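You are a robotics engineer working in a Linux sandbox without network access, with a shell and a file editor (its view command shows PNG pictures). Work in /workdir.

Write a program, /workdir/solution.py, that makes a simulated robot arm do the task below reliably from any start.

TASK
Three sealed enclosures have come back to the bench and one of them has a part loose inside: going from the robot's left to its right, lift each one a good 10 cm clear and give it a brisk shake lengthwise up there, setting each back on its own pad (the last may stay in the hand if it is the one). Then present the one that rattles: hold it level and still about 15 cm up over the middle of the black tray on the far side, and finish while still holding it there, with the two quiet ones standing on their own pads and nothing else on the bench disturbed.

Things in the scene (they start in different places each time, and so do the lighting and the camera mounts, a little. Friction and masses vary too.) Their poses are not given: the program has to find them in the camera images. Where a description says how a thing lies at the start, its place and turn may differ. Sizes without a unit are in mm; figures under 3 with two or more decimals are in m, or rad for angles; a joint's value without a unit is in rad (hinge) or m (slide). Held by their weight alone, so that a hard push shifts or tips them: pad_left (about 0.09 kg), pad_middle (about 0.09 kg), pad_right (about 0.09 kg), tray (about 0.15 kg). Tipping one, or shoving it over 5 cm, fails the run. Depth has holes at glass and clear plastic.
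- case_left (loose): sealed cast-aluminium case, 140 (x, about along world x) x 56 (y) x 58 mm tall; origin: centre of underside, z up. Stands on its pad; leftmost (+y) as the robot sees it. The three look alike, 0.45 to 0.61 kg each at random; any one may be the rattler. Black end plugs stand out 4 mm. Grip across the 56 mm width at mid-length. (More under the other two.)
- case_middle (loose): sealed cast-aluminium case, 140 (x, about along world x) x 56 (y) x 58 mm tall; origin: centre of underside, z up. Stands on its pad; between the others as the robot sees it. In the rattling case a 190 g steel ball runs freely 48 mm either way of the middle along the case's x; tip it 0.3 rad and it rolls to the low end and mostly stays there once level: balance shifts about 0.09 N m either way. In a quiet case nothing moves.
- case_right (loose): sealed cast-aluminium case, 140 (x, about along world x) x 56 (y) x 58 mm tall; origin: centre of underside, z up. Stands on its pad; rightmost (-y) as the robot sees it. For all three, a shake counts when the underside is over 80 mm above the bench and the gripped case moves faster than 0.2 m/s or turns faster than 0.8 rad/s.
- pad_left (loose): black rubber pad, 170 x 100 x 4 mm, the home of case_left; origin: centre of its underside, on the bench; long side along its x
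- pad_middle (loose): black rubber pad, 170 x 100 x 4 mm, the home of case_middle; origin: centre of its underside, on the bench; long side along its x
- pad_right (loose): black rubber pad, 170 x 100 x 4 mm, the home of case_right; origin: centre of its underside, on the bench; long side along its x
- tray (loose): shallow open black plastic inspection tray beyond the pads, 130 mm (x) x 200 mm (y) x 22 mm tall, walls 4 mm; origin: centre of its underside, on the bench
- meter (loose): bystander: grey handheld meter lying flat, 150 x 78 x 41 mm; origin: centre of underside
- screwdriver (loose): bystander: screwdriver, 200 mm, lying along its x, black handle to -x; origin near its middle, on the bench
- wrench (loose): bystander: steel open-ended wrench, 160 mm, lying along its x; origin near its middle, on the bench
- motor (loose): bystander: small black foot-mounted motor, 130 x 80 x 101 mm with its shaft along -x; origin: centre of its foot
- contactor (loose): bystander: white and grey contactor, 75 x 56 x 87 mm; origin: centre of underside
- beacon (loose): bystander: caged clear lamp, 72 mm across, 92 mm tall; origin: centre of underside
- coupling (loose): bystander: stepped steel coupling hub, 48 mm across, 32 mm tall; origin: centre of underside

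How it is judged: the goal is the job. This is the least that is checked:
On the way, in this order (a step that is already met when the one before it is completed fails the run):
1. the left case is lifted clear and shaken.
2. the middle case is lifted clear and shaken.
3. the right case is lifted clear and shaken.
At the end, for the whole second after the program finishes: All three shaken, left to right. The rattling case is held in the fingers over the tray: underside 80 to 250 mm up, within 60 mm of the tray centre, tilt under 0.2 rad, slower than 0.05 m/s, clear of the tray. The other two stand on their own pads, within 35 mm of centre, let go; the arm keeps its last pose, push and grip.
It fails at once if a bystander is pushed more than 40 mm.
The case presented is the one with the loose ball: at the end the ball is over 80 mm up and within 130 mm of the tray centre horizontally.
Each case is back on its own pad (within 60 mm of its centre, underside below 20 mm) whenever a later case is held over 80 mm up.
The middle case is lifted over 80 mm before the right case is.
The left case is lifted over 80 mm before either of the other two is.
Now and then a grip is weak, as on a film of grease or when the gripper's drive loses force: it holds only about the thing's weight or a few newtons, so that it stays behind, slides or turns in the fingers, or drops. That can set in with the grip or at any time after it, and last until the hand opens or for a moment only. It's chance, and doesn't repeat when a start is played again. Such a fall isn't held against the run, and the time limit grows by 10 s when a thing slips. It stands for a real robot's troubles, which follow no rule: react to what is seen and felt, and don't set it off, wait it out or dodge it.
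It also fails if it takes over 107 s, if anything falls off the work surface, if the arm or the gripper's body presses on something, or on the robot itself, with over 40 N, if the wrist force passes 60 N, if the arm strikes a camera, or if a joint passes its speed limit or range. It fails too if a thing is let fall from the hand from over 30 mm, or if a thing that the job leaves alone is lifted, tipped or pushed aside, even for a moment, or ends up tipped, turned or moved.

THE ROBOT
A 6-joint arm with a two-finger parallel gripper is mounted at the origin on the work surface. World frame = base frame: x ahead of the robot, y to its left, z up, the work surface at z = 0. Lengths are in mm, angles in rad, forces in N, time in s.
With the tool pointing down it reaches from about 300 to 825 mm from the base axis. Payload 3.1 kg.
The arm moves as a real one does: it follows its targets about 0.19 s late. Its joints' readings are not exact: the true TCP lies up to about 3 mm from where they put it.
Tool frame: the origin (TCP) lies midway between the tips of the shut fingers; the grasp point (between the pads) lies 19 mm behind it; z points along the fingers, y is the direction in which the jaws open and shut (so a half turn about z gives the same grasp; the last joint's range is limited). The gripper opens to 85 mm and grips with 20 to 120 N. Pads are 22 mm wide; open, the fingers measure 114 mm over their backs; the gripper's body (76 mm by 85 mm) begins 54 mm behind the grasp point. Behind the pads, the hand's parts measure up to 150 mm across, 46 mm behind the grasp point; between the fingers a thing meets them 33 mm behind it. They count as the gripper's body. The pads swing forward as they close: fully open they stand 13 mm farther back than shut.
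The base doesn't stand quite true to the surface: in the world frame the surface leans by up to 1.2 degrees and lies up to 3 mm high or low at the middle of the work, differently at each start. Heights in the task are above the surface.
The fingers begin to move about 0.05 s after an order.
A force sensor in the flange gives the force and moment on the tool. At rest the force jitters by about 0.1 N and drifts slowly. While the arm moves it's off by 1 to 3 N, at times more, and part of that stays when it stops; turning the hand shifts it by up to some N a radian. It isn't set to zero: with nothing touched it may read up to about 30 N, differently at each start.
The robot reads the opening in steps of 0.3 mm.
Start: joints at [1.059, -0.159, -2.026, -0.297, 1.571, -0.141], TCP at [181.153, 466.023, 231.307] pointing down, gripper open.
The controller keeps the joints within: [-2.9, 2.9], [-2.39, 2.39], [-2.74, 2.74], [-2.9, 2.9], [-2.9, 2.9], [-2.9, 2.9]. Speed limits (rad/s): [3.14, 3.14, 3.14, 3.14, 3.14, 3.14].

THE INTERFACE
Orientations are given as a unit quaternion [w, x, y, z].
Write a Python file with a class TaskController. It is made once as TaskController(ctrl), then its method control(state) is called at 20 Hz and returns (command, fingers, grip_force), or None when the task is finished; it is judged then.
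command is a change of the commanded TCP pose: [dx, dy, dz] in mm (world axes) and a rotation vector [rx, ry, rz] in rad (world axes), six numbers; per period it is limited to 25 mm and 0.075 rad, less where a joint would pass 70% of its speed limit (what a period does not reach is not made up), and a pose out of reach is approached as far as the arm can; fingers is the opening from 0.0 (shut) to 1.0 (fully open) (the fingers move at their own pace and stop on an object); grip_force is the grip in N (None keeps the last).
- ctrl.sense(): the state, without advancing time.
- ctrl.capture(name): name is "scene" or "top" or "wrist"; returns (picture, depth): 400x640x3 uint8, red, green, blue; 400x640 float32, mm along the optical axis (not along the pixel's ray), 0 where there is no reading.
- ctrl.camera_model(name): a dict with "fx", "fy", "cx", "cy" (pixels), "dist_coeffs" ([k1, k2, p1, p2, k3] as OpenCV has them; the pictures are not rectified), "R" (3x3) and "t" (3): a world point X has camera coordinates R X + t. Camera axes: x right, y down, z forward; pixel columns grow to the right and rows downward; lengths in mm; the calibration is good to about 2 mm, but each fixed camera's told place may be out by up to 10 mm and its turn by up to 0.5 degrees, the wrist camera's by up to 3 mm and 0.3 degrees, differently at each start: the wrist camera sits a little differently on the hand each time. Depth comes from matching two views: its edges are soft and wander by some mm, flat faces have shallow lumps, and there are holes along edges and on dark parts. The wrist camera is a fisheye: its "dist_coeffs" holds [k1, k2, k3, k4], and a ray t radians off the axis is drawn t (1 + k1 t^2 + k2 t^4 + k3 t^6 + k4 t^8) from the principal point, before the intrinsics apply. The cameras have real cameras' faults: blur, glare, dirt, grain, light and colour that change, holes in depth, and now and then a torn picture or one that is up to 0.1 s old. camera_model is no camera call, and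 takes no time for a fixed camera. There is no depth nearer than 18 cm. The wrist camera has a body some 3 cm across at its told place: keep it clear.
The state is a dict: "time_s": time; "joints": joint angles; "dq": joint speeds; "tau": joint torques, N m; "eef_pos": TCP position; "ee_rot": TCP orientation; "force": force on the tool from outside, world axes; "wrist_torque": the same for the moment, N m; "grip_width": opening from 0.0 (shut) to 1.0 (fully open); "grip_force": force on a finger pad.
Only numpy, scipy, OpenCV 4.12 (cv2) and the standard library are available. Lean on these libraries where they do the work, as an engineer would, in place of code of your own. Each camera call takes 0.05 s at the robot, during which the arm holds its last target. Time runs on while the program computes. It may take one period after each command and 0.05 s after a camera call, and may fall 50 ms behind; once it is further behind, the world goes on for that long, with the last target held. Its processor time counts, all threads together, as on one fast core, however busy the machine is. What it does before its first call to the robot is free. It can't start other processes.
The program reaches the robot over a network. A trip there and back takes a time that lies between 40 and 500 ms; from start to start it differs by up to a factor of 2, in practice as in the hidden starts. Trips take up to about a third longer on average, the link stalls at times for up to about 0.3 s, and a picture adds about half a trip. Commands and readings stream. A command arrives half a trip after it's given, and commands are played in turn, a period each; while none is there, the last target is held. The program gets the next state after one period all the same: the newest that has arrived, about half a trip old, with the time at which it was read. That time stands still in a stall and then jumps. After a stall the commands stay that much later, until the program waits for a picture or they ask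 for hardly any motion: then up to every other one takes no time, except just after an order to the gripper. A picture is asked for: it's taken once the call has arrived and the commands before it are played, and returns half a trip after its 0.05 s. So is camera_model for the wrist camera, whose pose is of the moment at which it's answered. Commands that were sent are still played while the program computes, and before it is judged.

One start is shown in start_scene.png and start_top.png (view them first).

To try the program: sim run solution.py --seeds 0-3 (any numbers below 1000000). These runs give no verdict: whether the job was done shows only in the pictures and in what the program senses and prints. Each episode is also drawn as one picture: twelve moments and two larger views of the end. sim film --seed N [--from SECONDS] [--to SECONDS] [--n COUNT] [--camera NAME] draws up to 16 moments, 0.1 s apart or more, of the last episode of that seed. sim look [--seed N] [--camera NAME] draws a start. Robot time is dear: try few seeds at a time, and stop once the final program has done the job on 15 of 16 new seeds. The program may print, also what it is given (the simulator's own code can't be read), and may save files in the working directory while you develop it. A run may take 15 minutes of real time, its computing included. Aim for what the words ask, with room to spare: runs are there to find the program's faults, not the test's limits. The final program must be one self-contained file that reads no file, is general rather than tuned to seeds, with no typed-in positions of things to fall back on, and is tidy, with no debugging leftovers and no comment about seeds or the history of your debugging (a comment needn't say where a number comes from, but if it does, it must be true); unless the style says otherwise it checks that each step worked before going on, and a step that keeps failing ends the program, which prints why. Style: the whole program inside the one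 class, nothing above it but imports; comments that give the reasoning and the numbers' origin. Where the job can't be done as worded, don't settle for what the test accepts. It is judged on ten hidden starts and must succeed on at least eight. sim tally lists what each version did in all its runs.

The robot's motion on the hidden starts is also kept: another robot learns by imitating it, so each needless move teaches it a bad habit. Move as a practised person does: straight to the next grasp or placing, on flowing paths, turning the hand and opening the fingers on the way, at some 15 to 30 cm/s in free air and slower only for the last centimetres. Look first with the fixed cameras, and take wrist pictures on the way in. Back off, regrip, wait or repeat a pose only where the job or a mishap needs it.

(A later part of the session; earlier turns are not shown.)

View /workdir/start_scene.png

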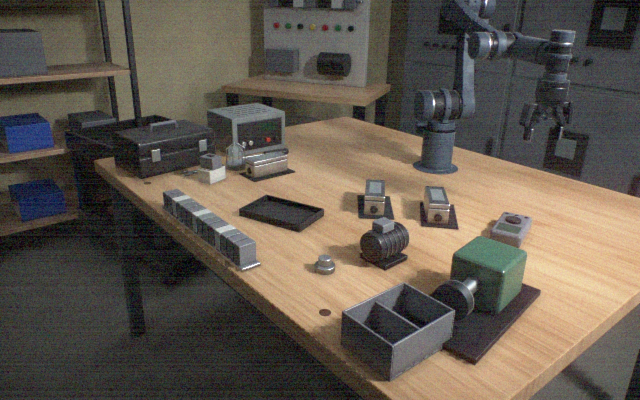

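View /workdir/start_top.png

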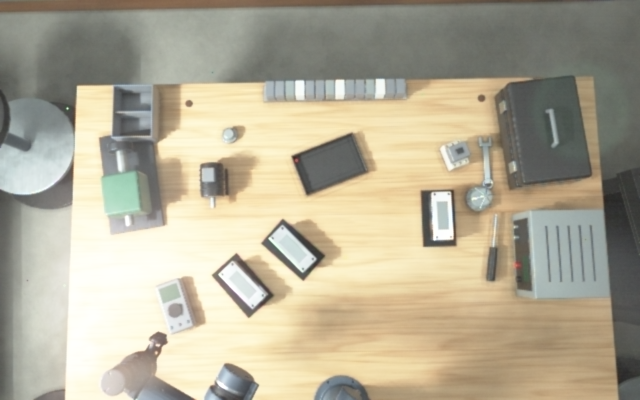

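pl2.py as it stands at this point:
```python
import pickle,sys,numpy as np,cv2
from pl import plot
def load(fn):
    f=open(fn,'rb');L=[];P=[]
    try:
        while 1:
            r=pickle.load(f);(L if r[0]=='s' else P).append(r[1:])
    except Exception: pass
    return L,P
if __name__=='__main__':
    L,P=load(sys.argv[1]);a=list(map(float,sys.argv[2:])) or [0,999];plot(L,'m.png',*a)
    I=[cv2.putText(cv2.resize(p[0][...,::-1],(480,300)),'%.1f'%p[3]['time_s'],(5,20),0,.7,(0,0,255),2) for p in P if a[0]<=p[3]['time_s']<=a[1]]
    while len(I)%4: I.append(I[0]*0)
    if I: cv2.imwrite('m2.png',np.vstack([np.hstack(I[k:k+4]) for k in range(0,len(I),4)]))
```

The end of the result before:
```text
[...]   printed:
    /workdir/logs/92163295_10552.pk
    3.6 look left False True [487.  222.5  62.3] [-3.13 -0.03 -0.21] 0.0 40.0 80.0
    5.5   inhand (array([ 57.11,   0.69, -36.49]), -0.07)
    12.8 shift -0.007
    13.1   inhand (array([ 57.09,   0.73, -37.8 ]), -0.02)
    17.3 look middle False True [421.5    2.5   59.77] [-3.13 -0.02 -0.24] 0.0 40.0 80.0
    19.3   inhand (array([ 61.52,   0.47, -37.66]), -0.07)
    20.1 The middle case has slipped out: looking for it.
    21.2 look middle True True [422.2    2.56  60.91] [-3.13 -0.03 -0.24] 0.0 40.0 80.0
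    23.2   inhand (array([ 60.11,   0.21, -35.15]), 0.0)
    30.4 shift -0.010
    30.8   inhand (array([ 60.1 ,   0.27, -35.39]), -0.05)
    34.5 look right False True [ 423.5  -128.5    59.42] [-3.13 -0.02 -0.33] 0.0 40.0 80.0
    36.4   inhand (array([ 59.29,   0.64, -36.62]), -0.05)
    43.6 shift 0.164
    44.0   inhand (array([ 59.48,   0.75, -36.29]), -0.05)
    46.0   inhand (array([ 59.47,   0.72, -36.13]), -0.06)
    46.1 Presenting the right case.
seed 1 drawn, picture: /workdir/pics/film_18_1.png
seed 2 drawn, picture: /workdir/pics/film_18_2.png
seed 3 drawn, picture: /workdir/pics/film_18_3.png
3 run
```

```bash
cd /workdir; python3 pl2.py logs/92163295_10552.pk; cp m.png m3.png; python3 pl2.py logs/92163296_10549.pk
```

View /workdir/m3.png

View /workdir/m2.png

View /workdir/pics/film_18_1.png

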